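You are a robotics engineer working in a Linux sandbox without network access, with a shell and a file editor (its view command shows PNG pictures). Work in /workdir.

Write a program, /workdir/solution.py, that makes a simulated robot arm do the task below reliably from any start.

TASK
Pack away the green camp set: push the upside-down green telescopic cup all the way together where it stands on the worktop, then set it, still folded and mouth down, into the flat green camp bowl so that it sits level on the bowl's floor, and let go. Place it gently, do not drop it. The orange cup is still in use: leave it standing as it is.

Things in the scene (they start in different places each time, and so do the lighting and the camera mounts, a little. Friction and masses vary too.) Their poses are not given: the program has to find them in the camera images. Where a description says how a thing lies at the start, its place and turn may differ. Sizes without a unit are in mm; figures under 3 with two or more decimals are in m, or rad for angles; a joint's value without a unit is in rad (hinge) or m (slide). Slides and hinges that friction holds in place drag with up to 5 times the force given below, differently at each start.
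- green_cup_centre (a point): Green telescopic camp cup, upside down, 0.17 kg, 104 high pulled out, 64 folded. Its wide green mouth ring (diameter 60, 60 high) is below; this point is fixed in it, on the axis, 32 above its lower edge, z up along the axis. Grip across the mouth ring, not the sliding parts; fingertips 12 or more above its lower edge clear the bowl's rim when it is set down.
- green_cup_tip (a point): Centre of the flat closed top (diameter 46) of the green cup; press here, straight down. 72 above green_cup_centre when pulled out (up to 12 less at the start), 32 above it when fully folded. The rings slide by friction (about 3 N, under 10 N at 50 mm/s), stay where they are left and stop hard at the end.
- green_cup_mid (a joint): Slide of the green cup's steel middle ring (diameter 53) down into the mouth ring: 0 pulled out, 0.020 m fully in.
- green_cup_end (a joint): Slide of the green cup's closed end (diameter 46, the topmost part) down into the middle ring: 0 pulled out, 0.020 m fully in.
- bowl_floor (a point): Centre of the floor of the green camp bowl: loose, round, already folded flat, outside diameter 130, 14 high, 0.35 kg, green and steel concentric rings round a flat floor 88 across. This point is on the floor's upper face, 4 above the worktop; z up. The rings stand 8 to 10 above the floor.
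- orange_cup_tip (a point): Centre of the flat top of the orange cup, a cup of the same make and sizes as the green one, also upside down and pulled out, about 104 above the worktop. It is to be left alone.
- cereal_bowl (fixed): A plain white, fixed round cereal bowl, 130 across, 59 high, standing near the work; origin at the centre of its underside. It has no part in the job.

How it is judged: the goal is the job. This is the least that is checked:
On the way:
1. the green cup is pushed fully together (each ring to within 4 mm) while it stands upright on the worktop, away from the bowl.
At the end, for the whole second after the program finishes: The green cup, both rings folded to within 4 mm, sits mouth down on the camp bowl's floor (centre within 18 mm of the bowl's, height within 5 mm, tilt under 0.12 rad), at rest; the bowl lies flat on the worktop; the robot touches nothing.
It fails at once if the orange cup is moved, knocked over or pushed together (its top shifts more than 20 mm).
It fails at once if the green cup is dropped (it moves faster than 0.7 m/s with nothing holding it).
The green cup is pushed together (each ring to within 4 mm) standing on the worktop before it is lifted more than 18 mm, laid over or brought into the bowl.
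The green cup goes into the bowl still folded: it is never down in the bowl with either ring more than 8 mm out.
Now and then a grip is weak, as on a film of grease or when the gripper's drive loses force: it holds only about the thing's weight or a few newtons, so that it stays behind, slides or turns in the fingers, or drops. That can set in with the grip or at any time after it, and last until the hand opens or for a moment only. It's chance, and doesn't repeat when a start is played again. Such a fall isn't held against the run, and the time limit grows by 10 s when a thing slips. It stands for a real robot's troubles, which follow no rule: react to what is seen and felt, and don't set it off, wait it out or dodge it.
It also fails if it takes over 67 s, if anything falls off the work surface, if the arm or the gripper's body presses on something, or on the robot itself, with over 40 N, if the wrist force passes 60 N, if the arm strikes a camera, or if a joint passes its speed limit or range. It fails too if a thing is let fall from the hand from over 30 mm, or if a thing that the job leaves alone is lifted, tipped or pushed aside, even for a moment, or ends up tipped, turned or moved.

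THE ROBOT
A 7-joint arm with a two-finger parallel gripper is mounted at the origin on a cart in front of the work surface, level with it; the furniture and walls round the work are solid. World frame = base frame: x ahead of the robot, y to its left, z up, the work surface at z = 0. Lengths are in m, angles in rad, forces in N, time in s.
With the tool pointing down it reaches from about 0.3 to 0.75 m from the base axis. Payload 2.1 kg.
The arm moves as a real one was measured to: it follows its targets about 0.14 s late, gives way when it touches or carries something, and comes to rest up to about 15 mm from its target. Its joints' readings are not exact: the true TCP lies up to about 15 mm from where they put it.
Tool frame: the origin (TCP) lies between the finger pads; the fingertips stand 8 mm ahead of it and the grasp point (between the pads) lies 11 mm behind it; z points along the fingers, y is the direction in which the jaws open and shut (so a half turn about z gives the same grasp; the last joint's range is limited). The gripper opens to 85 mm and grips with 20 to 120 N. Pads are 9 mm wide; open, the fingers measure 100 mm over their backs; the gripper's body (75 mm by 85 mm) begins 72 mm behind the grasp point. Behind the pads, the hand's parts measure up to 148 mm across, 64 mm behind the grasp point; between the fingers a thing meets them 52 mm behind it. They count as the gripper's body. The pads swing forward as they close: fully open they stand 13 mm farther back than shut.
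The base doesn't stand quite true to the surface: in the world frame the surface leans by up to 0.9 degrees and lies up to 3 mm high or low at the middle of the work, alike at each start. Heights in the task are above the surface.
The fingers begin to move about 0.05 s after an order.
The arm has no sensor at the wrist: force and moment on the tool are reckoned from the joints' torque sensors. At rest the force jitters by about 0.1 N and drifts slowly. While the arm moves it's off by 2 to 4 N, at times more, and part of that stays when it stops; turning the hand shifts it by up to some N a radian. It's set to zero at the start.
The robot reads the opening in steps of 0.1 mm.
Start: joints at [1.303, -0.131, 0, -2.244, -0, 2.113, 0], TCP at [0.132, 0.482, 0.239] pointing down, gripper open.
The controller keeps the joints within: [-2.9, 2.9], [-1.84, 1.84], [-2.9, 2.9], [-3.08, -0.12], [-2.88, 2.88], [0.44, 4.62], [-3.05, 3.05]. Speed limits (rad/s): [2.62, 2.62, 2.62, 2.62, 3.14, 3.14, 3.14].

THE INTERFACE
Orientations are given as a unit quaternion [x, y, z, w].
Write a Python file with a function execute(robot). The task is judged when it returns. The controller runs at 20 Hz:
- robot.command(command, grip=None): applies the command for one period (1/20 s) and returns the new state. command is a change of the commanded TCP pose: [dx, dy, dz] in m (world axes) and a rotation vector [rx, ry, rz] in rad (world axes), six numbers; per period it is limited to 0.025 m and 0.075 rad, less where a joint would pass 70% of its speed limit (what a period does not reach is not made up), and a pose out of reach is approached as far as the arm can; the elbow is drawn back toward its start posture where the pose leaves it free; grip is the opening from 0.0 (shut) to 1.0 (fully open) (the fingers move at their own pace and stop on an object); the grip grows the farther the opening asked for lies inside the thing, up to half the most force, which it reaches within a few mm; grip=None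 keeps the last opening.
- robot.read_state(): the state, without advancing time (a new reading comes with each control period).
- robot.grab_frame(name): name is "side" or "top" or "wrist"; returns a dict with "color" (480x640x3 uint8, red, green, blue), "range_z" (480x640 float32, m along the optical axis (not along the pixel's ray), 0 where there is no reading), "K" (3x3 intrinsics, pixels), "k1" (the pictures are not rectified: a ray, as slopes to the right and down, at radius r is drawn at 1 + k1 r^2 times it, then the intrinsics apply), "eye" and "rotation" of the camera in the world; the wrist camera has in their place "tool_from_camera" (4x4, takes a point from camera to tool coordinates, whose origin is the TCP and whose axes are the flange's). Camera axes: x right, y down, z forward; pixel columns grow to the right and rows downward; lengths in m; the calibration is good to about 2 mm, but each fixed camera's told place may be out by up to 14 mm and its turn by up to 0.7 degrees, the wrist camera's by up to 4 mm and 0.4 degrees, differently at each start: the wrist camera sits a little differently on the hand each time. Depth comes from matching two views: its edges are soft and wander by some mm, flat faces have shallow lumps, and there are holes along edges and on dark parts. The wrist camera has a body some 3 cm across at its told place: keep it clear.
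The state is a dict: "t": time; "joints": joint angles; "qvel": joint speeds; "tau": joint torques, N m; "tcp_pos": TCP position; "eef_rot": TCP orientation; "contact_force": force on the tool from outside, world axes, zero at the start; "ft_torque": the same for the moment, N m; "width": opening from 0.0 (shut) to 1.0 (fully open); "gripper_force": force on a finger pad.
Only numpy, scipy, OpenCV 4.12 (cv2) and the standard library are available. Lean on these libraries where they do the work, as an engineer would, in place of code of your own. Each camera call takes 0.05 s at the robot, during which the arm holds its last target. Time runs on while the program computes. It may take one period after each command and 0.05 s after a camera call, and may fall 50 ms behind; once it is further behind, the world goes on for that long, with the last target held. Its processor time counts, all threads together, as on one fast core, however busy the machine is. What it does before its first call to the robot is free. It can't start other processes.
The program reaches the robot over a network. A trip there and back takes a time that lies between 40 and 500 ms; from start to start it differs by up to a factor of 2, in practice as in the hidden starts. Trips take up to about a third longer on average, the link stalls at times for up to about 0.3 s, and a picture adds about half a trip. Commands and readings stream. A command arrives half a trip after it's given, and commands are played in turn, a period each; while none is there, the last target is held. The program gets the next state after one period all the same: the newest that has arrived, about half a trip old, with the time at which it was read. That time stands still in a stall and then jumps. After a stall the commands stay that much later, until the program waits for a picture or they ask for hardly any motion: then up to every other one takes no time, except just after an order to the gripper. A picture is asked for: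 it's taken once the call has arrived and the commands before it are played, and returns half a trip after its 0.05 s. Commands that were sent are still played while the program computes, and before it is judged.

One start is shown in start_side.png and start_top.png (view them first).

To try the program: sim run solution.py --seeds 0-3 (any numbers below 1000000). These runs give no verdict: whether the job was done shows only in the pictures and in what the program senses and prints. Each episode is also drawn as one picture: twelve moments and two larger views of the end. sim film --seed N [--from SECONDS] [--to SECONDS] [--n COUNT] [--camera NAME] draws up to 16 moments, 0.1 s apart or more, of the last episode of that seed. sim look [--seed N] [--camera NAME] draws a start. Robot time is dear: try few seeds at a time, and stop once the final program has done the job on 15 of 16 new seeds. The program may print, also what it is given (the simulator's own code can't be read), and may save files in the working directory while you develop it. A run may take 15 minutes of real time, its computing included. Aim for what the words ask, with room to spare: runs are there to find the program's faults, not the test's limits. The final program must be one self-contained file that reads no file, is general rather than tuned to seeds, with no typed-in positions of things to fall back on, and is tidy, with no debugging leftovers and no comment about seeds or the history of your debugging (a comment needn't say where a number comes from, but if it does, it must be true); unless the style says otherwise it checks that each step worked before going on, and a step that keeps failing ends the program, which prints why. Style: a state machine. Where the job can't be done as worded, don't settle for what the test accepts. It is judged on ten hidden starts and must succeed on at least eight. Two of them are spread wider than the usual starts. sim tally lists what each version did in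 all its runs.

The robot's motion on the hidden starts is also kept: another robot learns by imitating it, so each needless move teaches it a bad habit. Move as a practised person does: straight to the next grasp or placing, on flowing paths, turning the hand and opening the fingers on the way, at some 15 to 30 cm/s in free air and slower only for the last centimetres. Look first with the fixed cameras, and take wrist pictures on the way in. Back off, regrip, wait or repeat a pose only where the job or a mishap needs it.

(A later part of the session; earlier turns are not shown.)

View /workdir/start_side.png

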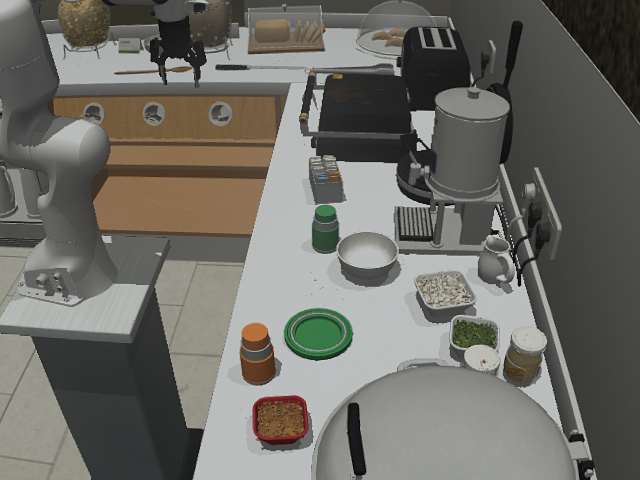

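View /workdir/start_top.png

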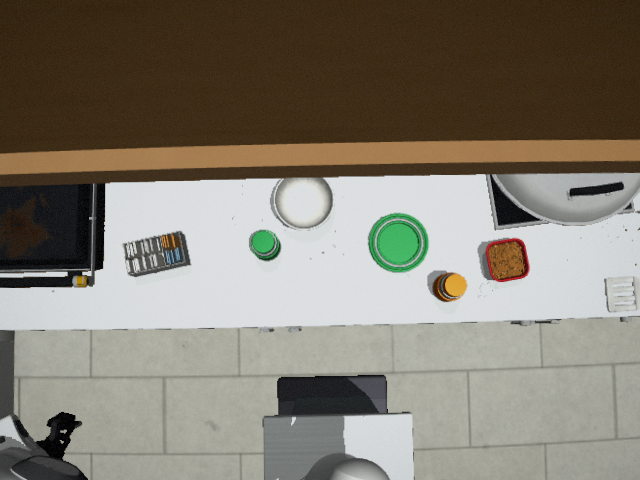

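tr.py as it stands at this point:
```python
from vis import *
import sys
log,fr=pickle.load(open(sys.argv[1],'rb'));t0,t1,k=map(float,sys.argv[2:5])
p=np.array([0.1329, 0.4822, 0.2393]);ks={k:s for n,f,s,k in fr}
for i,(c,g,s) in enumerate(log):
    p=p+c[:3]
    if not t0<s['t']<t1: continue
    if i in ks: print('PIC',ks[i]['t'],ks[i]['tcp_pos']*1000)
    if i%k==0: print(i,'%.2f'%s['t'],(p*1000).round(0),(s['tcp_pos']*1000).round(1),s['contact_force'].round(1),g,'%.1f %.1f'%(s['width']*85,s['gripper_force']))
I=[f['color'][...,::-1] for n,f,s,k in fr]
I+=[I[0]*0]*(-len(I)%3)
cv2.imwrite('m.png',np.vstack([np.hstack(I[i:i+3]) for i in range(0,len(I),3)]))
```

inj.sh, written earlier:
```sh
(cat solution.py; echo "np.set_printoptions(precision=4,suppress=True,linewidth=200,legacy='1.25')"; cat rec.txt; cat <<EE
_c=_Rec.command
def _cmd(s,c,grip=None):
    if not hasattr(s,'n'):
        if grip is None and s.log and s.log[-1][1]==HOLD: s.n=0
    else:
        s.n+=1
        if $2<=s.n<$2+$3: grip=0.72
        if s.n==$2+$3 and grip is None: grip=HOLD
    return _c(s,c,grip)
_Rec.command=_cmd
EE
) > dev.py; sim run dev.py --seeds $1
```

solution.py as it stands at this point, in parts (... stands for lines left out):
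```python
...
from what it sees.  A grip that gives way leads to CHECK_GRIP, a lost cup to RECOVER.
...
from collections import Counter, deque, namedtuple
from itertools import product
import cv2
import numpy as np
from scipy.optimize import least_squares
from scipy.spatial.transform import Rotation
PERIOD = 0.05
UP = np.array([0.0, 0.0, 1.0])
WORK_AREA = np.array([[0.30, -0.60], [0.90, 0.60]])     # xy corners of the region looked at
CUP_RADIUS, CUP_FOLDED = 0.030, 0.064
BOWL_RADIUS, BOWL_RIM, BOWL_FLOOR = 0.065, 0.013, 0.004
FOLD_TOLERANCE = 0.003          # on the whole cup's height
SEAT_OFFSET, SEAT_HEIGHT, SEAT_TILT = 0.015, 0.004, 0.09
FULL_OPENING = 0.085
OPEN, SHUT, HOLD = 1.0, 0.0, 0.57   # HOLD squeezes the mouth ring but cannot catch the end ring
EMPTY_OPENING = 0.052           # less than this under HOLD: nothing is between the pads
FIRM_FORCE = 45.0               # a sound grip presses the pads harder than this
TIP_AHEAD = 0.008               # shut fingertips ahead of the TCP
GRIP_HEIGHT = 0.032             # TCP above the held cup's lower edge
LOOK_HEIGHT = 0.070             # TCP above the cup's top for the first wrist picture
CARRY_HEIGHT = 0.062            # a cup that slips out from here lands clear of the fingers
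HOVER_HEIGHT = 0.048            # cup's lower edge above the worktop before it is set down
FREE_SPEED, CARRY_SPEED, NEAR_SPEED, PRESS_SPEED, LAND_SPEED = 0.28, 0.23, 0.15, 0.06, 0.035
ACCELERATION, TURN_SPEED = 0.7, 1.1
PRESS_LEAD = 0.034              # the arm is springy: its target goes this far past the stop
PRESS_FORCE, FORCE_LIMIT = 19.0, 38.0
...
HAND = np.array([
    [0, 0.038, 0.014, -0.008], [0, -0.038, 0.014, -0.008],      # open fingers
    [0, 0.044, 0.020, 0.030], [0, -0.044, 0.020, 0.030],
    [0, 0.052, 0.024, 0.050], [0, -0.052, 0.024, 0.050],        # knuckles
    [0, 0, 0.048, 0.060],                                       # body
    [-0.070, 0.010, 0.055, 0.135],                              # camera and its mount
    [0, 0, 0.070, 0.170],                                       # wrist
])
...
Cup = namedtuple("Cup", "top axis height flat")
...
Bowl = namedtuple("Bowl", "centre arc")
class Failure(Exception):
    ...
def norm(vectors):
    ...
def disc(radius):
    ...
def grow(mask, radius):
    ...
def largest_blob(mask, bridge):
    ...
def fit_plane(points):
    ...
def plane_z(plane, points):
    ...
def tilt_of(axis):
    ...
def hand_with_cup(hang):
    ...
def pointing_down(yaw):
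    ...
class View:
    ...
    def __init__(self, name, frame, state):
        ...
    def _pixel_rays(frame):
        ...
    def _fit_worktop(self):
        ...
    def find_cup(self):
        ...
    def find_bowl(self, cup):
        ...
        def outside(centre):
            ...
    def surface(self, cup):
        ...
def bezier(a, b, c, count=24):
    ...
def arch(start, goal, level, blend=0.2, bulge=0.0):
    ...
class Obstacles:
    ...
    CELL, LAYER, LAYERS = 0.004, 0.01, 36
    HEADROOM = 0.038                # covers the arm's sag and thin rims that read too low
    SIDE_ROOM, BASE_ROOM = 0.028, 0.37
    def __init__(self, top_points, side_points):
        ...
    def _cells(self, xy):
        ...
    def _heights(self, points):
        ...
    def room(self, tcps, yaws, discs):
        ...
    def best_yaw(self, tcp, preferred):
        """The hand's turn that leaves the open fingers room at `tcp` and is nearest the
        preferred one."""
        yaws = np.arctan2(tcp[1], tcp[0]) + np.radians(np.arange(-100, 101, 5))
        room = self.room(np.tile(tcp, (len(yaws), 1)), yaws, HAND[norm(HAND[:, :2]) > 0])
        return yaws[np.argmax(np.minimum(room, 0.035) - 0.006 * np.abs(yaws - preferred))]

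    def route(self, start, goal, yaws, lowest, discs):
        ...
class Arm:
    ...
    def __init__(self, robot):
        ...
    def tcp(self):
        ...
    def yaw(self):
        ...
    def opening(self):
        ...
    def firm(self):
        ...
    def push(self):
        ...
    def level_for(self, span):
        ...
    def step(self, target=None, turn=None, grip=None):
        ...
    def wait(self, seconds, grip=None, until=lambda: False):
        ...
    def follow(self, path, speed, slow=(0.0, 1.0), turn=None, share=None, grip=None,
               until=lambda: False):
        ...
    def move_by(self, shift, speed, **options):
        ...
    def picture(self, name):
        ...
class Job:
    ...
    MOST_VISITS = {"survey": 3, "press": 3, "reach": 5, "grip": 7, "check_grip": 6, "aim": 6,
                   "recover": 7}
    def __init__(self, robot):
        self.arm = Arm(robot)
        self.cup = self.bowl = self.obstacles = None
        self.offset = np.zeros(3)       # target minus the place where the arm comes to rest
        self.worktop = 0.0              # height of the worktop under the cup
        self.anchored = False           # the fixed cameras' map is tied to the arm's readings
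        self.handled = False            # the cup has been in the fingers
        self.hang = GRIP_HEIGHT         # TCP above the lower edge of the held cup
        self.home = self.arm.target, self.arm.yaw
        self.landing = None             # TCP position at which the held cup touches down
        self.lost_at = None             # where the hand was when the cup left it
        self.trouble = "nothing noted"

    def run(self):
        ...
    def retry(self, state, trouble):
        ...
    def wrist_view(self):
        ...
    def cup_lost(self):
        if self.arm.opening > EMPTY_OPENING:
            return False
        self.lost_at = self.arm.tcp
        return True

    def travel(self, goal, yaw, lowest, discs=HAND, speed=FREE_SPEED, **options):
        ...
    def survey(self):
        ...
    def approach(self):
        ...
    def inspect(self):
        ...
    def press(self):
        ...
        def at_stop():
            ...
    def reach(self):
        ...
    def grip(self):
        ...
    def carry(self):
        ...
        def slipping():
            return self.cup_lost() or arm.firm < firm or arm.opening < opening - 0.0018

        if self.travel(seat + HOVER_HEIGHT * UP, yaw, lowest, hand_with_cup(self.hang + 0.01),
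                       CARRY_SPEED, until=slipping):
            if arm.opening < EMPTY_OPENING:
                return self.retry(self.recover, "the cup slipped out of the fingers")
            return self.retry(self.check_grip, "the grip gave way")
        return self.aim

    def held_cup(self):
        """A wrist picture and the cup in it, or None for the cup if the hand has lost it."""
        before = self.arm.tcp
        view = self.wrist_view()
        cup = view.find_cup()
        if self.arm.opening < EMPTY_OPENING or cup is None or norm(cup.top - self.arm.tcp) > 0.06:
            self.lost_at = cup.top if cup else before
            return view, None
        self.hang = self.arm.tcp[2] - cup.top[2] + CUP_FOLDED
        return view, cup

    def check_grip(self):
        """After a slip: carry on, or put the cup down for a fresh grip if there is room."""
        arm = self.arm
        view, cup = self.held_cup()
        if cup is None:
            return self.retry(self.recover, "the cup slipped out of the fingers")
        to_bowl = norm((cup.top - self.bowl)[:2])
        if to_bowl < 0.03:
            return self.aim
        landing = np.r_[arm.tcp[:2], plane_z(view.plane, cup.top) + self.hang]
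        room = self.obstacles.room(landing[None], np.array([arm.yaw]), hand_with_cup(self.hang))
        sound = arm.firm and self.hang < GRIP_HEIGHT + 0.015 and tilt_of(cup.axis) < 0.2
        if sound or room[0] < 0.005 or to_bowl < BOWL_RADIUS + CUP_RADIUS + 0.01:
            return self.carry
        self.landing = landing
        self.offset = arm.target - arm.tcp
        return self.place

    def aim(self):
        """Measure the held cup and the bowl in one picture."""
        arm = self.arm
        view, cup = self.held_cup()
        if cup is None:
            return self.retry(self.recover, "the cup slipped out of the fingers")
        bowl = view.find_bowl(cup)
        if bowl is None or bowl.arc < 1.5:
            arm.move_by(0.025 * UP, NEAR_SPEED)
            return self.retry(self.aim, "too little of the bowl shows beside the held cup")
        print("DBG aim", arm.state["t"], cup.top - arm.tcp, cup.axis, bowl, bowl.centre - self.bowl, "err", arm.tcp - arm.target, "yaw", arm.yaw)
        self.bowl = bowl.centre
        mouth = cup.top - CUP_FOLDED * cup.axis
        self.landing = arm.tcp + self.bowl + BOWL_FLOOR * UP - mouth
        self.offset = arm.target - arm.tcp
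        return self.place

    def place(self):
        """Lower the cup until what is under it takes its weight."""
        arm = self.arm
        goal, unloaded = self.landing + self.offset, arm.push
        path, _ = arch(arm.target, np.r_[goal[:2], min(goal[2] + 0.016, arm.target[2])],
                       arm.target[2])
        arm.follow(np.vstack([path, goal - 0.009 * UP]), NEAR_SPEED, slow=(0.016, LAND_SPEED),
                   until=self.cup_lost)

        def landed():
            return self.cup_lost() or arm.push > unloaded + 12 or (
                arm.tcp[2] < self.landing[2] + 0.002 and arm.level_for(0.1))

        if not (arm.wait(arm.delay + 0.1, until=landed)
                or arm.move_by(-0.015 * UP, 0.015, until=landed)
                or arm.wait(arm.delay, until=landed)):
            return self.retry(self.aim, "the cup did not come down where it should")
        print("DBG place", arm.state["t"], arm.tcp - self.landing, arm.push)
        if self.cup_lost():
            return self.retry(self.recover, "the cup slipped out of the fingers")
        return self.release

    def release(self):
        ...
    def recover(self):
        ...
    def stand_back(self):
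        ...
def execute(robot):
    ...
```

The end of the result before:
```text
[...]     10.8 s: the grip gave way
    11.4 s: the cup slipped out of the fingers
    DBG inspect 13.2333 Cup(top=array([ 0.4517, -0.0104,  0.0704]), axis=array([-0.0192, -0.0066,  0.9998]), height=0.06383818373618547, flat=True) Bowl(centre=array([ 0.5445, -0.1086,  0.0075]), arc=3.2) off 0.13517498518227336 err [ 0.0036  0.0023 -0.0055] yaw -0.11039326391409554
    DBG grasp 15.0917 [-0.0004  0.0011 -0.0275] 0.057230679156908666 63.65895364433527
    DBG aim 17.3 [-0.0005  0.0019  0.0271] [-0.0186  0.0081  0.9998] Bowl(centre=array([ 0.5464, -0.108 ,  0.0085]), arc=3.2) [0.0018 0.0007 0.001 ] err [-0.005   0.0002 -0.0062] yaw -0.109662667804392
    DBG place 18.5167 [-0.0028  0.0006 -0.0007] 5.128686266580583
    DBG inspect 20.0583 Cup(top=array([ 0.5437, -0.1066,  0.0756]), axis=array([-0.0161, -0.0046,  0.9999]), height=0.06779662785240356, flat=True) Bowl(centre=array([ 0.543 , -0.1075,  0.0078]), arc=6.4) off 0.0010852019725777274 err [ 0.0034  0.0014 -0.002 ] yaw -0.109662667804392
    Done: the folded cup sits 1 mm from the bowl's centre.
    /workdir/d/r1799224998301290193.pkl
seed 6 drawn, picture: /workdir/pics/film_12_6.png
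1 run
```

```bash
cd /workdir; python3 tr.py d/r1799224969995694434.pkl 10.3 16.5 2; sim film --seed 15 --from 11 --to 16 --n 16 --camera wrist
```

View /workdir/pics/part_3_15.png

```text
162 10.33 [ 416. -262.   40.] [ 416.4 -259.1   71.5] [ 1.5 -3.9  2.4] 1.0 85.0 0.0
164 10.42 [ 416. -262.   40.] [ 415.5 -259.2   60. ] [ 1.1 -2.1  1.6] 0.82 85.0 0.0
166 10.53 [ 416. -262.   40.] [ 414.5 -259.    47.2] [ 1.  -2.4  2. ] 0.71 85.0 0.0
168 10.63 [ 416. -262.   40.] [ 413.6 -258.6   39.5] [ 0.9 -2.2  1.4] 0.65 85.0 0.0
170 10.71 [ 416. -262.   40.] [ 413.3 -258.4   37.5] [ 1.3 -2.7  1.3] 0.57 75.4 0.0
172 10.84 [ 416. -262.   40.] [ 413.5 -258.4   37.3] [-0.2 -1.4  2.9] 0.57 60.4 0.3
174 10.93 [ 416. -262.   40.] [ 414.1 -258.7   38.1] [-0.6 -1.7  3.1] 0.57 57.3 65.5
176 10.94 [ 416. -262.   41.] [ 414.1 -258.7   38.1] [-1.8 -1.8  2. ] None 57.3 65.4
178 11.12 [ 416. -262.   48.] [ 414.1 -258.7   38. ] [-2.  -2.2  4.5] 0.72 57.3 65.7
180 11.21 [ 416. -262.   62.] [ 414.1 -258.7   38. ] [-2.2 -2.1  5.9] 0.72 57.3 65.9
182 11.32 [ 416. -262.   82.] [ 414.2 -258.8   38. ] [-2.4 -2.5  6.6] 0.72 57.3 65.9
184 11.42 [ 416. -260.  105.] [ 414.2 -258.8   38. ] [-2.3 -2.7  6. ] 0.72 57.3 65.9
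186 11.52 [ 418. -256.  127.] [ 414.3 -258.9   38.1] [-1.  -3.1  1.8] 0.72 58.0 46.9
188 11.62 [ 419. -251.  137.] [ 415.2 -259.1   39.3] [-0.8 -2.1  2.3] 0.72 61.2 0.0
190 11.69 [ 419. -251.  137.] [ 416.1 -259.1   43.3] [ 0.1 -2.1 -1.4] 0.72 61.2 0.1
PIC 12.2833 [ 427.1597 -248.8622  138.6929]
192 12.40 [ 419. -251.  136.] [ 425.7 -248.3  137.4] [ 0.5 -0.   2.6] 0.57 61.2 0.0
194 12.49 [ 419. -251.  132.] [ 424.5 -247.9  136.5] [ 1.3 -2.4  2.2] None 61.2 0.0
196 12.59 [ 419. -251.  129.] [ 424.  -247.7  136. ] [ 1.5 -3.6  3.5] None 61.2 0.0
198 12.70 [ 419. -251.  128.] [ 423.8 -247.7  135.8] [ 1.5 -4.4  2.8] None 52.8 0.0
200 12.79 [ 419. -251.  128.] [ 423.1 -247.4  135.3] [ 2.5 -2.8  0.7] None 48.4 0.0
202 12.87 [ 419. -251.  128.] [ 422.4 -247.   134.6] [ 2.2 -2.9  1.6] 1.0 48.4 0.0
204 12.97 [ 419. -251.  128.] [ 421.3 -246.5  133.2] [ 1.  -2.7  3.9] None 48.4 0.0
206 13.09 [ 419. -251.  132.] [ 420.8 -246.2  131.2] [ 2.4 -2.5  4. ] None 48.4 0.0
208 13.19 [ 419. -251.  140.] [ 420.6 -246.1  130. ] [ 1.4 -3.2  3.9] None 54.4 0.0
210 13.29 [ 415. -250.  138.] [ 420.6 -246.1  129.5] [ 1.5 -3.4  2.3] None 69.2 0.0
212 13.38 [ 415. -249.  137.] [ 420.6 -246.1  129.5] [ 1.  -3.8  2.2] None 81.7 0.0
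214 13.47 [ 415. -249.  137.] [ 420.6 -246.1  129.5] [ 1.3 -3.   2.3] None 85.0 0.0
216 13.53 [ 415. -249.  137.] [ 420.7 -246.2  129.6] [ 1.4 -2.4  2.1] None 85.0 0.0
PIC 14.05 [ 420.6178 -247.0805  130.489 ]
218 14.13 [ 415. -250.  136.] [ 420.6 -247.1  130.5] [-0.7 -2.5  0.1] 1.0 85.0 0.0
220 14.26 [ 414. -252.  136.] [ 420.6 -247.   130.5] [-1.  -2.8  0.3] 1.0 85.0 0.0
222 14.35 [ 412. -255.  132.] [ 420.6 -247.   130.5] [-1.  -2.9  0.1] 1.0 85.0 0.0
224 14.44 [ 411. -258.  125.] [ 420.5 -247.2  130.5] [ 1.  -2.1  0.8] 1.0 85.0 0.0
226 14.55 [ 409. -261.  112.] [ 420.2 -247.7  130.5] [0.5 0.6 2.5] 1.0 85.0 0.0
228 14.62 [ 409. -262.   98.] [ 419.8 -248.4  130.5] [ 0.7 -1.2  0.7] 1.0 85.0 0.0
230 14.74 [ 408. -262.   83.] [ 418.  -250.6  130.1] [ 1.2 -1.   1.8] 1.0 85.0 0.0
232 14.81 [ 408. -263.   68.] [ 416.2 -252.2  128.8] [1.6 0.2 4.1] 1.0 85.0 0.0
234 14.88 [ 408. -263.   54.] [ 414.3 -254.2  125.2] [-1.1 -1.5  4.2] 1.0 85.0 0.0
236 15.04 [ 408. -263.   44.] [ 410.7 -257.4  107.6] [ 0.8 -0.4  4.2] 1.0 85.0 0.0
238 15.14 [ 408. -263.   38.] [ 409.3 -258.1   91.8] [0.2 0.1 2.8] 1.0 85.0 0.0
240 15.24 [ 408. -263.   35.] [ 408.6 -258.4   75.3] [-0.7 -0.9  3.3] 1.0 85.0 0.0
242 15.33 [ 408. -263.   34.] [ 408.1 -258.8   61. ] [ 1.5 -0.   2. ] 0.9 85.0 0.0
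244 15.41 [ 408. -263.   34.] [ 407.8 -258.9   51. ] [ 1.9 -0.5  3.4] 0.75 85.0 0.0
246 15.55 [ 408. -263.   34.] [ 407.  -258.4   37.9] [-1.2 -0.6  3. ] 0.68 85.0 0.0
248 15.63 [ 408. -263.   34.] [ 406.7 -258.1   34.1] [ 1.1 -1.9  2.7] 0.61 84.5 0.0
250 15.74 [ 408. -263.   34.] [ 407.1 -258.2   33.1] [ 0.3 -1.4  1.7] 0.57 69.1 0.0
252 15.81 [ 408. -263.   34.] [ 407.7 -258.8   33.4] [-0.6 -1.7  1.6] 0.57 61.1 0.0
254 15.96 [ 408. -263.   35.] [ 408.5 -259.2   34.4] [-0.8 -0.7  1.7] None 56.9 64.0
256 16.05 [ 408. -263.   39.] [ 408.5 -259.1   34.3] [-1.2 -0.3  2.9] None 56.9 63.9
258 16.12 [ 408. -263.   49.] [ 408.5 -259.1   34.3] [-1.2 -0.4  3.1] None 56.9 63.8
260 16.20 [ 408. -263.   67.] [ 408.5 -259.1   34.3] [-1.3 -0.3  3.1] None 56.9 63.8
262 16.35 [ 408. -262.   89.] [ 408.5 -259.1   34.3] [-1.3 -0.3  3.5] None 56.9 63.8
264 16.45 [ 409. -259.  111.] [ 408.6 -259.2   34.4] [-1.8 -0.2  1.6] None 56.9 63.9
picture: /workdir/pics/part_3_15.png
```

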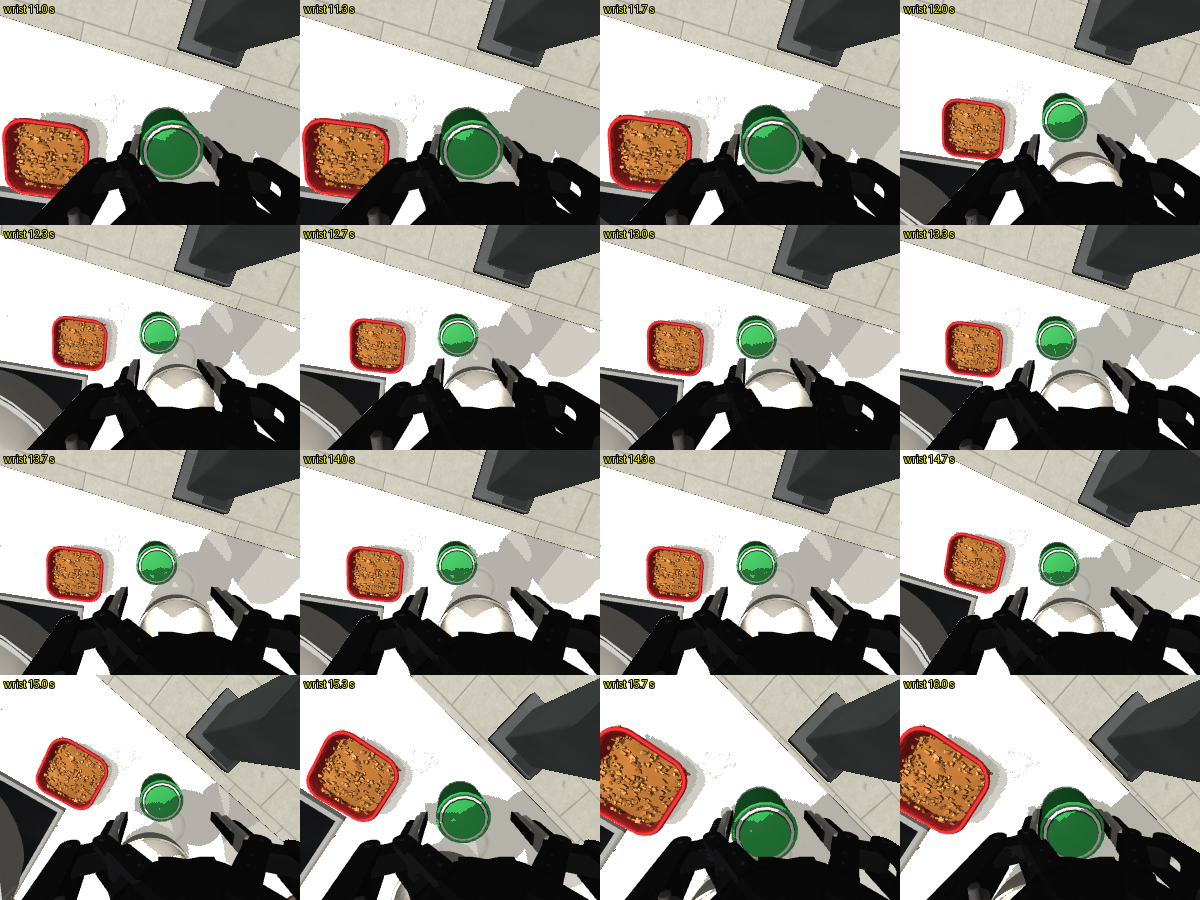

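```bash
cd /workdir; python3 - <<'E'
s=open('solution.py').read()
def rep(a,b,n=1):
    global s
    assert s.count(a)==n,a
    s=s.replace(a,b)
rep("        self.offset = arm.target - arm.tcp\n","",2)
rep("self.landing + self.offset, arm.push","self.landing + arm.target - arm.tcp, arm.push")
rep("        if self.arm.opening < EMPTY_OPENING or cup is None or norm(cup.top - self.arm.tcp) > 0.06:","""        if self.arm.opening < EMPTY_OPENING or cup is None \\
                or cup.top[2] < self.arm.tcp[2] - TIP_AHEAD \\
                or norm((cup.top - self.arm.tcp)[:2]) > CUP_RADIUS:""")
rep("""        before = self.arm.tcp
""","")
rep("self.lost_at = cup.top if cup else before","self.lost_at = cup.top if cup and cup.flat else self.lost_at")
rep('''        if self.arm.opening > EMPTY_OPENING:
            return False
        self.lost_at = self.arm.tcp
        return True
''','''        return self.arm.opening < EMPTY_OPENING
''')
rep('''            if arm.opening < EMPTY_OPENING:
                return self.retry(self.recover, "the cup slipped out of the fingers")
            return self.retry(self.check_grip, "the grip gave way")
        return self.aim
''','''            self.lost_at = arm.tcp
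            return self.retry(self.recover if self.cup_lost() else self.check_grip,
                              "the grip gave way")
        self.lost_at = self.bowl
        return self.aim
''')
rep("if self.arm.opening < EMPTY_OPENING or cup is None","if self.cup_lost() or cup is None")
rep('''        view, cup = self.held_cup()
        if cup is None:
            return self.retry(self.recover, "the cup slipped out of the fingers")
        to_bowl''','''        arm.wait(0.2)                   # the carry was cut short at speed
        view, cup = self.held_cup()
        if cup is None:
            return self.retry(self.recover, "the cup slipped out of the fingers")
        to_bowl''')
rep('''        if self.cup_lost():
            return self.retry(self.recover, "the cup slipped''','''        if self.cup_lost():
            self.lost_at = self.landing
            return self.retry(self.recover, "the cup slipped''')
rep("# where the hand was when the cup left it","# where to look for the cup if the hand loses it")
rep("""        yaws = np.arctan2(tcp[1], tcp[0]) + np.radians(np.arange(-100, 101, 5))
""","""        yaws = preferred + np.radians(np.arange(-180, 181, 5))
        yaws = yaws[np.abs(yaws - np.arctan2(tcp[1], tcp[0])) < np.radians(100)]
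""")
rep("np.minimum(room, 0.035) - 0.006 *","np.minimum(room, 0.03) - 0.009 *")
open('solution.py','w').write(s)
E
sh inj.sh 14 14 6;  sh inj.sh 21 24 6; sh inj.sh 23 19 6
```

```text
seed 14: ran (15.12 s, 0.11 s of it while the program computed)
  peaks (forces smoothed over 0.04 s; joint_speed as a share of its limit): {'wrist_N': 25.74, 'joint_speed': 0.28}
  printed:
    DBG inspect 4.075 Cup(top=array([ 0.4264, -0.073 ,  0.0962]), axis=array([-0.0125, -0.0173,  0.9998]), height=0.0944394963542907, flat=True) Bowl(centre=array([ 0.5723, -0.0604,  0.0045]), arc=2.6) off 0.1464571551285309 err [-0.0033  0.0017 -0.0026] yaw 0.1606379632376028
    DBG press 6.125 21.467074592587466 [0.0042 0.0006 0.0009]
    DBG inspect 7.625 Cup(top=array([ 0.4302, -0.0754,  0.0664]), axis=array([-0.02  , -0.0114,  0.9997]), height=0.06403154298864638, flat=True) Bowl(centre=array([ 0.5723, -0.0632,  0.005 ]), arc=1.4000000000000001) off 0.14289378310857742 err [ 0.0025  0.0035 -0.0074] yaw 0.1606379632376028
    DBG grasp 9.0167 [-0.0011 -0.0001 -0.0299] 0.057459601873536305 66.89577434152739
    10.0 s: the grip gave way
    10.8 s: the cup slipped out of the fingers
    DBG inspect 12.4667 Cup(top=array([ 0.4316, -0.0796,  0.0604]), axis=array([-0.0245, -0.1048,  0.9942]), height=0.05853257991189416, flat=False) Bowl(centre=array([ 0.5723, -0.0626,  0.0047]), arc=3.2) off 0.14169903984656756 err [ 0.0034  0.004  -0.0047] yaw 0.16063796323760274
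    12.5 s: the cup has ended up to one side of the hand
    DBG inspect 13.7333 Cup(top=array([ 0.431 , -0.0798,  0.0608]), axis=array([-0.0236, -0.0972,  0.995 ]), height=0.058518142909820714, flat=False) Bowl(centre=array([ 0.5723, -0.0624,  0.0051]), arc=2.6) off 0.14234658270857342 err [ 0.0042  0.0043 -0.0052] yaw 0.1606379632376027
    Stopped: the green cup is not standing mouth down, and I cannot right it
    /workdir/d/r1799225055151288396.pkl
seed 14 drawn, picture: /workdir/pics/film_13_14.png
1 run
seed 21: ran (21.53 s, 0.1 s of it while the program computed)
  peaks (forces smoothed over 0.04 s; joint_speed as a share of its limit): {'wrist_N': 21.54, 'joint_speed': 0.34}
  printed:
    DBG inspect 3.3417 Cup(top=array([0.502 , 0.2509, 0.1066]), axis=array([-0.0109, -0.0267,  0.9996]), height=0.09683162290942525, flat=True) None off 0.46050679020177343 err [-0.0039 -0.0029 -0.0053] yaw 1.4774621817452949
    DBG press 5.5083 20.370806101680135 [ 0.0031 -0.0003 -0.003 ]
    DBG inspect 6.9917 Cup(top=array([0.5027, 0.2483, 0.072 ]), axis=array([-0.0115, -0.0134,  0.9998]), height=0.0636502374398183, flat=True) None off 0.4579244065414565 err [ 0.0013  0.0036 -0.0068] yaw 1.4774621817452949
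    DBG grasp 8.3417 [-0.      0.0024 -0.0285] 0.05791744730679157 46.753608249127865
    10.0 s: the grip gave way
    10.9 s: the cup slipped out of the fingers
    DBG inspect 12.4917 Cup(top=array([0.5385, 0.1219, 0.0859]), axis=array([ 0.0457, -0.039 ,  0.9982]), height=0.07790540179999231, flat=True) None off 0.3293662852826129 err [-0.0029  0.0039 -0.    ] yaw 1.3820141237772132
    DBG grasp 14.3083 [ 0.0002  0.0014 -0.0286] 0.057459601873536305 63.27341859228909
    16.2 s: the grip gave way
    DBG aim 17.325 [-0.0012 -0.0002  0.0208] [0.0109 0.0163 0.9998] Bowl(centre=array([ 0.5433, -0.2096,  0.0062]), arc=4.0) [-0.0051 -0.0023 -0.0036] err [-0.0052  0.0018 -0.0047] yaw 0.7711488855791979
    DBG place 18.725 [ 0.0009 -0.0006  0.0009] 3.340264093367049
    DBG inspect 20.125 Cup(top=array([ 0.5449, -0.2081,  0.074 ]), axis=array([-0.0157, -0.009 ,  0.9998]), height=0.06768464313602168, flat=True) Bowl(centre=array([ 0.5415, -0.2095,  0.0062]), arc=6.4) off 0.003646975356060437 err [ 0.0042  0.003  -0.0024] yaw 0.7711488855791979
    Done: the folded cup sits 4 mm from the bowl's centre.
    /workdir/d/r1799225086745423925.pkl
seed 21 drawn, picture: /workdir/pics/film_14_21.png
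1 run
seed 23: ran (25.02 s, 0.14 s of it while the program computed)
  peaks (forces smoothed over 0.04 s; joint_speed as a share of its limit): {'wrist_N': 19.54, 'joint_speed': 0.2}
  printed:
    DBG inspect 3.5667 Cup(top=array([0.5342, 0.2437, 0.1088]), axis=array([-0.0185, -0.0225,  0.9996]), height=0.09587390015537046, flat=True) Bowl(centre=array([0.5344, 0.051 , 0.0073]), arc=3.0) off 0.19264737367701917 err [-0.0036 -0.0026 -0.005 ] yaw 1.05638456322284
    DBG press 5.8083 19.514376856725566 [ 0.0026 -0.0003 -0.0055]
    DBG inspect 7.5083 Cup(top=array([0.5378, 0.2435, 0.0745]), axis=array([-0.0129, -0.0247,  0.9996]), height=0.06369391219317946, flat=True) Bowl(centre=array([0.5327, 0.0447, 0.0065]), arc=2.2) off 0.1925057855884597 err [ 0.0016  0.0033 -0.0064] yaw 1.05638456322284
    DBG grasp 8.8667 [-0.      0.0019 -0.0296] 0.05791744730679157 45.85970867425203
    9.1 s: the grip gave way
    12.8 s: the cup did not come down where it should
    DBG aim 13.4417 [-0.0012 -0.0012  0.0242] [-0.0144 -0.0198  0.9997] Bowl(centre=array([0.5334, 0.0432, 0.0067]), arc=1.8) [-0.001  -0.0078 -0.0006] err [-0.0004  0.0021  0.0167] yaw 1.05638456322284
    DBG place 15.6333 [ 0.0157  0.0085 -0.0019] 14.562757914783361
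    DBG inspect 17.275 Cup(top=array([0.5477, 0.053 , 0.073 ]), axis=array([-0.0174, -0.0214,  0.9996]), height=0.0637568664059307, flat=True) Bowl(centre=array([ 0.5259, -0.0343,  0.0073]), arc=6.0) off 0.0899302617059791 err [ 0.0028  0.0044 -0.0022] yaw 1.05638456322284
    17.3 s: the cup is not seated level in the bowl's middle
    DBG grasp 18.9667 [-0.0028  0.0022 -0.0274] 0.057230679156908666 64.03712044470012
    DBG aim 20.7583 [-0.0008 -0.0002  0.0271] [-0.0081 -0.0088  0.9999] Bowl(centre=array([ 0.5296, -0.0344,  0.0083]), arc=3.2) [ 0.0037 -0.0002  0.001 ] err [ 0.0001 -0.0008 -0.0067] yaw 0.7945851754236906
    DBG place 22.0 [-0.0023  0.001  -0.0002] 1.5338066321739536
    DBG inspect 23.575 Cup(top=array([ 0.527 , -0.0318,  0.076 ]), axis=array([-0.0174, -0.0165,  0.9997]), height=0.06775116886516162, flat=True) Bowl(centre=array([ 0.5277, -0.0358,  0.0082]), arc=6.4) off 0.004036019781038875 err [ 0.0033  0.0032 -0.0027] yaw 0.7945851754236906
    Done: the folded cup sits 4 mm from the bowl's centre.
    /workdir/d/r1799225114704686267.pkl
seed 23 drawn, picture: /workdir/pics/film_15_23.png
1 run
```

```bash
cd /workdir; python3 tr.py d/r1799225114704686267.pkl 8.5 16 2;  python3 tr.py d/r1799225086745423925.pkl 14 17.5 2; python3 tr.py d/r1799225055151288396.pkl 9 11 1;sim film --seed 14 --from 9.6 --to 11.1 --n 16 --camera wrist; sim film --seed 23 --from 8.8 --to 16 --n 16 --camera wrist
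```

View /workdir/pics/part_4_14.png

View /workdir/pics/part_5_23.png

```text
136 8.53 [539. 245.  48.] [537.  245.2  50.5] [0.3 0.1 0.5] 0.71 85.0 0.0
138 8.62 [539. 245.  48.] [536.6 245.1  45.1] [-0.1  0.7  0.6] 0.65 83.6 0.0
140 8.74 [539. 245.  48.] [536.5 245.2  43.8] [-0.1  1.7  1.7] 0.57 66.7 0.2
142 8.82 [539. 245.  48.] [537.2 245.1  44. ] [0.3 0.3 1.4] 0.57 60.0 1.0
144 8.93 [539. 245.  48.] [537.7 245.5  44.9] [-1.3  0.2 -1.7] None 57.3 66.1
146 9.03 [539. 245.  52.] [537.9 245.4  44.9] [-1.3 -0.7  2.1] None 57.3 66.2
148 9.13 [539. 245.  62.] [537.9 245.4  44.9] [-1.4 -1.1  0.1] None 58.0 42.4
150 9.22 [539. 245.  62.] [537.8 245.4  44.9] [-0.9 -1.  -1.5] None 58.3 37.1
152 9.32 [539. 245.  62.] [537.9 245.4  44.9] [-1.2 -0.9 -1.6] None 58.3 37.0
154 9.43 [539. 245.  62.] [538.3 245.7  45.7] [-0.7 -2.5 -2.9] None 58.3 36.9
PIC 9.8333 [539.2085 246.6124  50.18  ]
156 9.88 [539. 245.  62.] [539.2 246.6  50.2] [-2.1 -0.6 -2.7] None 58.3 36.9
158 9.99 [539. 245.  60.] [539.2 246.5  50.2] [-2.  -0.5 -3.1] None 58.3 36.9
160 10.11 [539. 245.  57.] [539.2 246.5  50.2] [-1.6 -0.3 -3. ] None 58.3 36.9
162 10.19 [539. 245.  53.] [539.2 246.6  50.2] [-1.4 -0.2 -2.6] None 58.3 36.9
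164 10.30 [539. 245.  50.] [539.2 246.6  50.2] [-1.1 -0.8 -3.1] 0.72 58.3 36.9
166 10.38 [539. 245.  48.] [539.1 246.6  50.1] [-1.  -0.5 -3. ] 0.72 58.3 36.9
168 10.51 [539. 245.  48.] [539.1 246.7  50.1] [-0.7 -0.3 -2.8] 0.72 58.3 36.9
170 10.60 [539. 245.  48.] [539.  246.7  50. ] [-1.3 -0.8 -0.6] None 61.2 0.0
172 10.69 [539. 245.  48.] [538.9 246.8  49.8] [-1.2 -0.5 -0.5] None 61.2 0.0
174 10.78 [539. 245.  48.] [538.8 246.6  49.5] [-1.6 -1.4 -0.6] None 61.2 0.0
176 10.88 [539. 245.  48.] [539.2 246.8  50.8] [ 1.3 -1.3  0.4] None 57.0 65.9
178 11.00 [539. 245.  48.] [538.9 246.7  50.1] [1.2 0.2 1.6] None 57.0 66.7
180 11.09 [539. 245.  48.] [538.9 246.7  50.1] [1.1 0.2 2.1] None 57.0 66.7
182 11.21 [539. 245.  48.] [538.9 246.7  50.1] [1.  0.1 2.5] None 57.0 66.7
184 11.28 [539. 245.  47.] [538.9 246.7  50.1] [0.9 0.  2.8] None 57.0 66.7
186 11.38 [539. 245.  46.] [538.8 246.7  50.1] [ 0.9 -0.   3.1] None 57.0 66.7
188 11.51 [539. 245.  44.] [538.9 246.7  50.1] [ 0.8 -0.1  3.5] None 57.0 66.7
190 11.61 [539. 245.  43.] [538.8 246.7  50.1] [ 0.7 -0.1  3.8] None 57.0 66.7
192 11.68 [539. 245.  41.] [538.8 246.7  50.1] [ 0.8 -0.2  3.9] None 57.0 66.7
194 11.81 [539. 245.  40.] [538.8 246.7  50.1] [ 0.8 -0.2  4.3] None 57.0 66.7
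196 11.87 [539. 245.  38.] [538.8 246.7  50.1] [ 0.7 -0.1  4.5] None 57.0 66.7
198 11.98 [539. 245.  37.] [538.8 246.7  50.1] [ 0.7 -0.2  4.8] None 57.0 66.7
200 12.04 [539. 245.  35.] [538.8 246.7  50.1] [ 0.6 -0.2  4.9] None 57.0 66.7
202 12.20 [539. 245.  34.] [538.8 246.7  50.1] [ 0.3 -0.3  5.3] None 57.0 66.8
204 12.30 [539. 245.  34.] [538.8 246.7  50.1] [-0.  -0.4  5.6] None 57.0 66.8
206 12.36 [539. 245.  33.] [538.8 246.7  50.1] [-0.1 -0.3  6.2] None 57.0 66.9
208 12.49 [539. 245.  33.] [538.8 246.7  50. ] [-0.4 -0.5  7. ] None 57.0 67.0
210 12.60 [539. 245.  33.] [538.8 246.7  50. ] [-0.3 -0.5  7.5] None 57.0 67.0
212 12.69 [539. 245.  33.] [538.8 246.7  50. ] [-0.4 -0.5  7.7] None 57.0 67.1
214 12.78 [539. 245.  33.] [538.8 246.7  50. ] [-0.4 -0.6  7.8] None 57.0 67.1
216 12.78 [539. 245.  33.] [538.8 246.7  50. ] [-0.4 -0.6  7.8] None 57.0 67.1
218 13.00 [539. 245.  33.] [538.8 246.7  50. ] [-0.5 -0.6  8. ] None 57.0 67.1
220 13.10 [539. 245.  33.] [538.8 246.6  50. ] [-0.7 -0.4  7.9] None 57.0 67.1
PIC 13.4417 [538.835  246.626   49.9992]
222 13.56 [539. 243.  33.] [538.8 246.6  50. ] [-0.8 -0.7  8.4] None 57.0 67.2
224 13.68 [539. 236.  33.] [538.8 246.6  50. ] [-0.8 -0.8  8.4] None 57.0 67.2
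226 13.75 [539. 223.  33.] [538.8 246.6  50. ] [-0.8 -0.8  8.1] None 57.0 67.2
228 13.88 [538. 208.  33.] [538.9 246.6  50. ] [-1.2 -0.5  8.4] None 57.0 67.3
230 13.98 [538. 193.  33.] [539.8 245.9  49.9] [-2.6 -0.  11.3] None 57.0 67.5
232 14.07 [538. 178.  33.] [542.2 242.4  49.9] [-3.2  5.6 14.3] None 57.0 67.7
234 14.13 [537. 163.  33.] [544.2 237.9  49.9] [-2.5  5.8 13.7] None 57.0 67.7
236 14.27 [537. 148.  33.] [548.9 220.9  49.9] [-1.6  5.  13.8] None 57.0 67.8
238 14.32 [536. 133.  33.] [550.5 211.7  49.9] [-2.2  4.5 14.2] None 57.0 67.8
240 14.47 [536. 118.  33.] [552.7 188.8  49.8] [-1.3  4.1 15.9] None 57.0 67.8
242 14.57 [536. 103.  33.] [553.1 173.2  49.7] [-1.7  3.4 13. ] None 57.0 67.7
244 14.63 [535.  88.  33.] [553.  165.   49.6] [-0.3  4.8 14. ] None 57.0 67.7
246 14.77 [535.  73.  33.] [552.7 145.3  49.4] [-1.8  4.4 13.9] None 57.0 67.6
248 14.86 [535.  59.  33.] [552.4 131.3  49.4] [ 1.2  4.2 11.3] None 57.0 67.2
250 14.97 [534.  50.  33.] [552.1 115.2  49.2] [-1.6  4.3 13. ] None 57.0 67.7
252 15.07 [534.  46.  33.] [551.7 100.   49.1] [-0.6  4.2 12.6] None 57.0 67.7
254 15.17 [534.  42.  33.] [551.2  84.5  49. ] [-0.2  6.  13.1] None 57.0 67.6
256 15.26 [534.  41.  31.] [550.7  71.2  48.8] [-0.3  4.9 13.3] None 57.0 67.6
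258 15.38 [534.  41.  27.] [550.   58.9  48.7] [-1.4  4.4 13.5] None 57.0 67.6
260 15.46 [534.  41.  25.] [549.6  54.2  48.7] [ 0.4  6.  14. ] None 57.0 67.6
262 15.57 [534.  41.  25.] [549.4  51.6  48.6] [-2.   5.9 14.6] None 57.0 67.8
264 15.68 [534.  41.  25.] [549.4  51.6  48.6] [-2.9  5.9 16.6] 1.0 57.0 68.0
266 15.78 [534.  41.  25.] [549.4  51.6  48.6] [-2.9  5.  17.4] 1.0 57.0 68.1
268 15.88 [534.  41.  26.] [549.3  51.7  48.6] [-3.2  4.8 17.5] None 57.0 68.1
270 15.95 [534.  41.  33.] [549.   51.5  48.1] [0.8 3.8 4.7] None 59.4 7.6
238 14.10 [540. 123.  59.] [538.5 122.2  56.8] [ 3.4 -1.1  1.4] 0.65 77.8 0.0
240 14.21 [540. 123.  59.] [538.7 122.2  56.8] [1.2 2.1 5.7] 0.57 62.7 2.1
242 14.31 [540. 123.  59.] [538.6 123.3  57.3] [-4.5 -1.4 10.3] 0.57 57.5 63.3
244 14.38 [540. 123.  61.] [538.7 123.3  57.5] [-1.3 -1.   3.4] None 57.3 63.5
246 14.48 [540. 123.  68.] [538.7 123.3  57.5] [-1.1 -0.6  3.4] None 57.3 63.5
248 14.59 [540. 123.  82.] [538.7 123.3  57.5] [-1.1 -0.6  3.7] None 57.3 63.5
250 14.69 [540. 123. 102.] [538.7 123.3  57.6] [-0.9 -0.1  2.1] None 57.3 63.6
252 14.80 [542. 119. 124.] [539.  123.4  58.3] [ 1.4 -0.5 -1.8] None 57.3 64.1
254 14.88 [547. 105. 137.] [539.5 123.6  61.2] [ 0.9  0.3 -2.2] None 57.3 64.1
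256 14.99 [553.  85. 139.] [540.3 124.4  74.5] [ 1.7 -0.7 -4.3] None 57.3 64.1
258 15.11 [559.  63. 139.] [542.8 124.   98.3] [ 2.5  2.6 -2.4] None 57.3 64.1
260 15.20 [565.  41. 139.] [546.5 118.  117.9] [ 0.8  2.8 -2.2] None 57.3 64.1
262 15.30 [569.  18. 139.] [551.9 102.1 131.8] [1.7 3.2 0.8] None 57.3 64.1
264 15.35 [572.  -5. 139.] [554.7  90.9 134.9] [ 2.1  2.5 -1.3] None 57.3 64.1
266 15.51 [574. -28. 139.] [560.8  49.3 136. ] [ 0.2  2.9 -1.7] None 57.3 64.1
268 15.61 [574. -51. 139.] [563.1  24.1 135.5] [-0.2  1.7  0.6] None 57.3 64.1
270 15.68 [574. -74. 139.] [564.7   6.9 135.2] [ 2.4  2.1 -0.1] None 57.3 64.1
272 15.79 [572. -97. 139.] [566.8 -16.8 135. ] [ 1.5  1.2 -0.7] None 57.3 64.1
274 15.89 [ 569. -120.  139.] [568.2 -39.  135. ] [ 2.5  3.1 -0.1] None 57.3 64.1
276 16.01 [ 566. -142.  139.] [568.4 -65.7 134.9] [ 4.4  2.7 -1.9] None 57.3 64.1
278 16.11 [ 561. -165.  139.] [567.2 -89.1 134.8] [ 4.6 -1.6  0.5] None 57.3 64.1
280 16.21 [ 555. -186.  138.] [ 564.8 -112.6  134.8] [ 2.9  1.6 -0. ] None 59.1 13.5
282 16.26 [ 555. -186.  138.] [ 563.2 -124.1  134.9] [ 1.9  1.5 -3. ] None 56.5 72.7
284 16.36 [ 555. -186.  138.] [ 559.  -146.7  134.7] [ 3.2  1.  -2. ] None 56.5 70.2
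286 16.48 [ 555. -186.  138.] [ 553.2 -172.   134.5] [ 1.8 -0.6 -0.3] None 56.5 70.2
PIC 16.8833 [ 549.3502 -185.6948  133.4062]
288 16.92 [ 555. -186.  138.] [ 549.6 -184.9  133.4] [ 0.8  0.1 -2.5] None 56.5 70.2
290 17.02 [ 555. -186.  138.] [ 550.  -183.7  133.3] [ 2.1  1.  -1.6] None 56.5 70.2
PIC 17.325 [ 549.9483 -183.9913  133.3137]
292 17.41 [ 555. -187.  138.] [ 549.9 -184.1  133.3] [ 1.6  0.4 -1.8] None 56.5 70.2
150 9.02 [431. -76.  37.] [429.1 -75.5  36.4] [-0.2  2.  -0. ] 0.57 57.5 66.9
151 9.07 [431. -76.  37.] [429.1 -75.4  36.5] [-0.3  0.7  0.8] None 57.5 65.1
152 9.12 [431. -76.  39.] [429.1 -75.5  36.4] [-0.5  1.1  0.5] None 57.5 65.2
153 9.17 [431. -76.  41.] [429.1 -75.5  36.4] [0.1 1.1 0.9] None 57.5 65.1
154 9.21 [431. -76.  45.] [429.1 -75.5  36.4] [0.  1.1 1.1] None 57.5 65.1
155 9.25 [431. -76.  52.] [429.1 -75.5  36.4] [0.1 0.9 1.2] None 57.5 65.1
156 9.30 [431. -76.  59.] [429.1 -75.5  36.4] [-0.4  0.7  1.7] None 57.5 65.1
157 9.37 [431. -76.  68.] [429.1 -75.5  36.4] [-0.5  0.8  1.6] None 57.5 65.1
158 9.41 [431. -76.  77.] [429.2 -75.5  36.4] [-0.7  0.7  1.1] None 57.5 65.1
159 9.47 [433. -76.  84.] [429.2 -75.6  36.5] [-0.8  1.   0.5] None 57.5 65.1
160 9.52 [439. -75.  90.] [429.3 -75.5  36.6] [-0.9  1.1 -1.6] None 57.5 65.1
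161 9.57 [448. -74.  95.] [429.4 -75.4  37.1] [-1.2  1.9 -2.5] None 57.5 65.1
162 9.61 [458. -73.  98.] [429.3 -75.1  38.4] [-0.9  0.8 -2.2] None 57.5 65.1
163 9.66 [469. -72.  99.] [429.4 -74.8  41.6] [-2.1  0.7 -4. ] None 57.5 65.0
164 9.72 [481. -71. 100.] [430.4 -74.3  48.7] [-0.8  2.2 -3.4] None 57.5 65.0
165 9.75 [492. -69. 101.] [431.  -74.1  52.1] [-2.3  3.3 -4.6] 0.72 57.5 65.0
166 9.80 [504. -68. 101.] [433.2 -73.7  59.9] [-1.1  0.5 -4.7] 0.72 57.5 65.0
167 9.87 [515. -67. 101.] [438.6 -73.1  71.3] [-2.7  1.  -3.4] 0.72 57.5 65.0
168 9.90 [526. -65. 101.] [442.4 -72.7  76.8] [-4.7  1.8 -5. ] 0.72 57.5 65.1
169 9.97 [538. -64. 100.] [452.  -71.8  86.9] [-3.5  2.9 -1.6] 0.72 57.5 65.1
170 10.03 [548. -63.  99.] [461.8 -70.8  94.6] [-1.4  1.5 -3.4] 0.72 60.0 1.6
171 10.07 [548. -63.  99.] [471.1 -69.8 100.4] [-3.7  0.4  0.4] 0.57 61.1 0.0
172 10.12 [548. -63.  99.] [481.1 -68.8 105.3] [-2.3 -0.3 -0.7] None 61.2 0.0
173 10.18 [548. -63.  99.] [491.4 -67.8 108.8] [-1.9  0.1  0.2] None 61.2 0.0
174 10.22 [548. -63.  99.] [502.1 -66.8 110.9] [-0.9  3.1  2.2] None 61.2 0.0
175 10.27 [548. -63.  99.] [511.  -66.  111.6] [-0.5  1.9  2. ] None 61.2 0.0
176 10.32 [548. -63.  99.] [521.5 -65.1 111.1] [-0.4  1.3 -1.1] None 59.9 0.0
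177 10.37 [548. -63.  99.] [530.3 -64.4 109.3] [-2.3  0.5  0. ] None 52.8 0.0
PIC 10.7583 [545.0111 -64.3464  94.178 ]
178 10.79 [548. -63.  99.] [545.2 -64.4  94.3] [-2.3  2.9 -0.7] 1.0 48.4 0.0
179 10.84 [548. -63.  99.] [545.4 -64.4  94.5] [-2.4  2.7 -1. ] 1.0 48.4 0.0
180 10.88 [548. -63.  99.] [545.5 -64.4  94.6] [-1.3  3.3  0. ] 1.0 48.4 0.0
181 10.93 [548. -63.  99.] [545.6 -64.4  94.7] [-0.6  3.1  0.4] None 48.4 0.0
182 10.98 [548. -63. 100.] [545.7 -64.4  94.8] [-0.7  3.4  0.1] None 49.0 0.0
picture: /workdir/pics/part_4_14.png
picture: /workdir/pics/part_5_23.png
```

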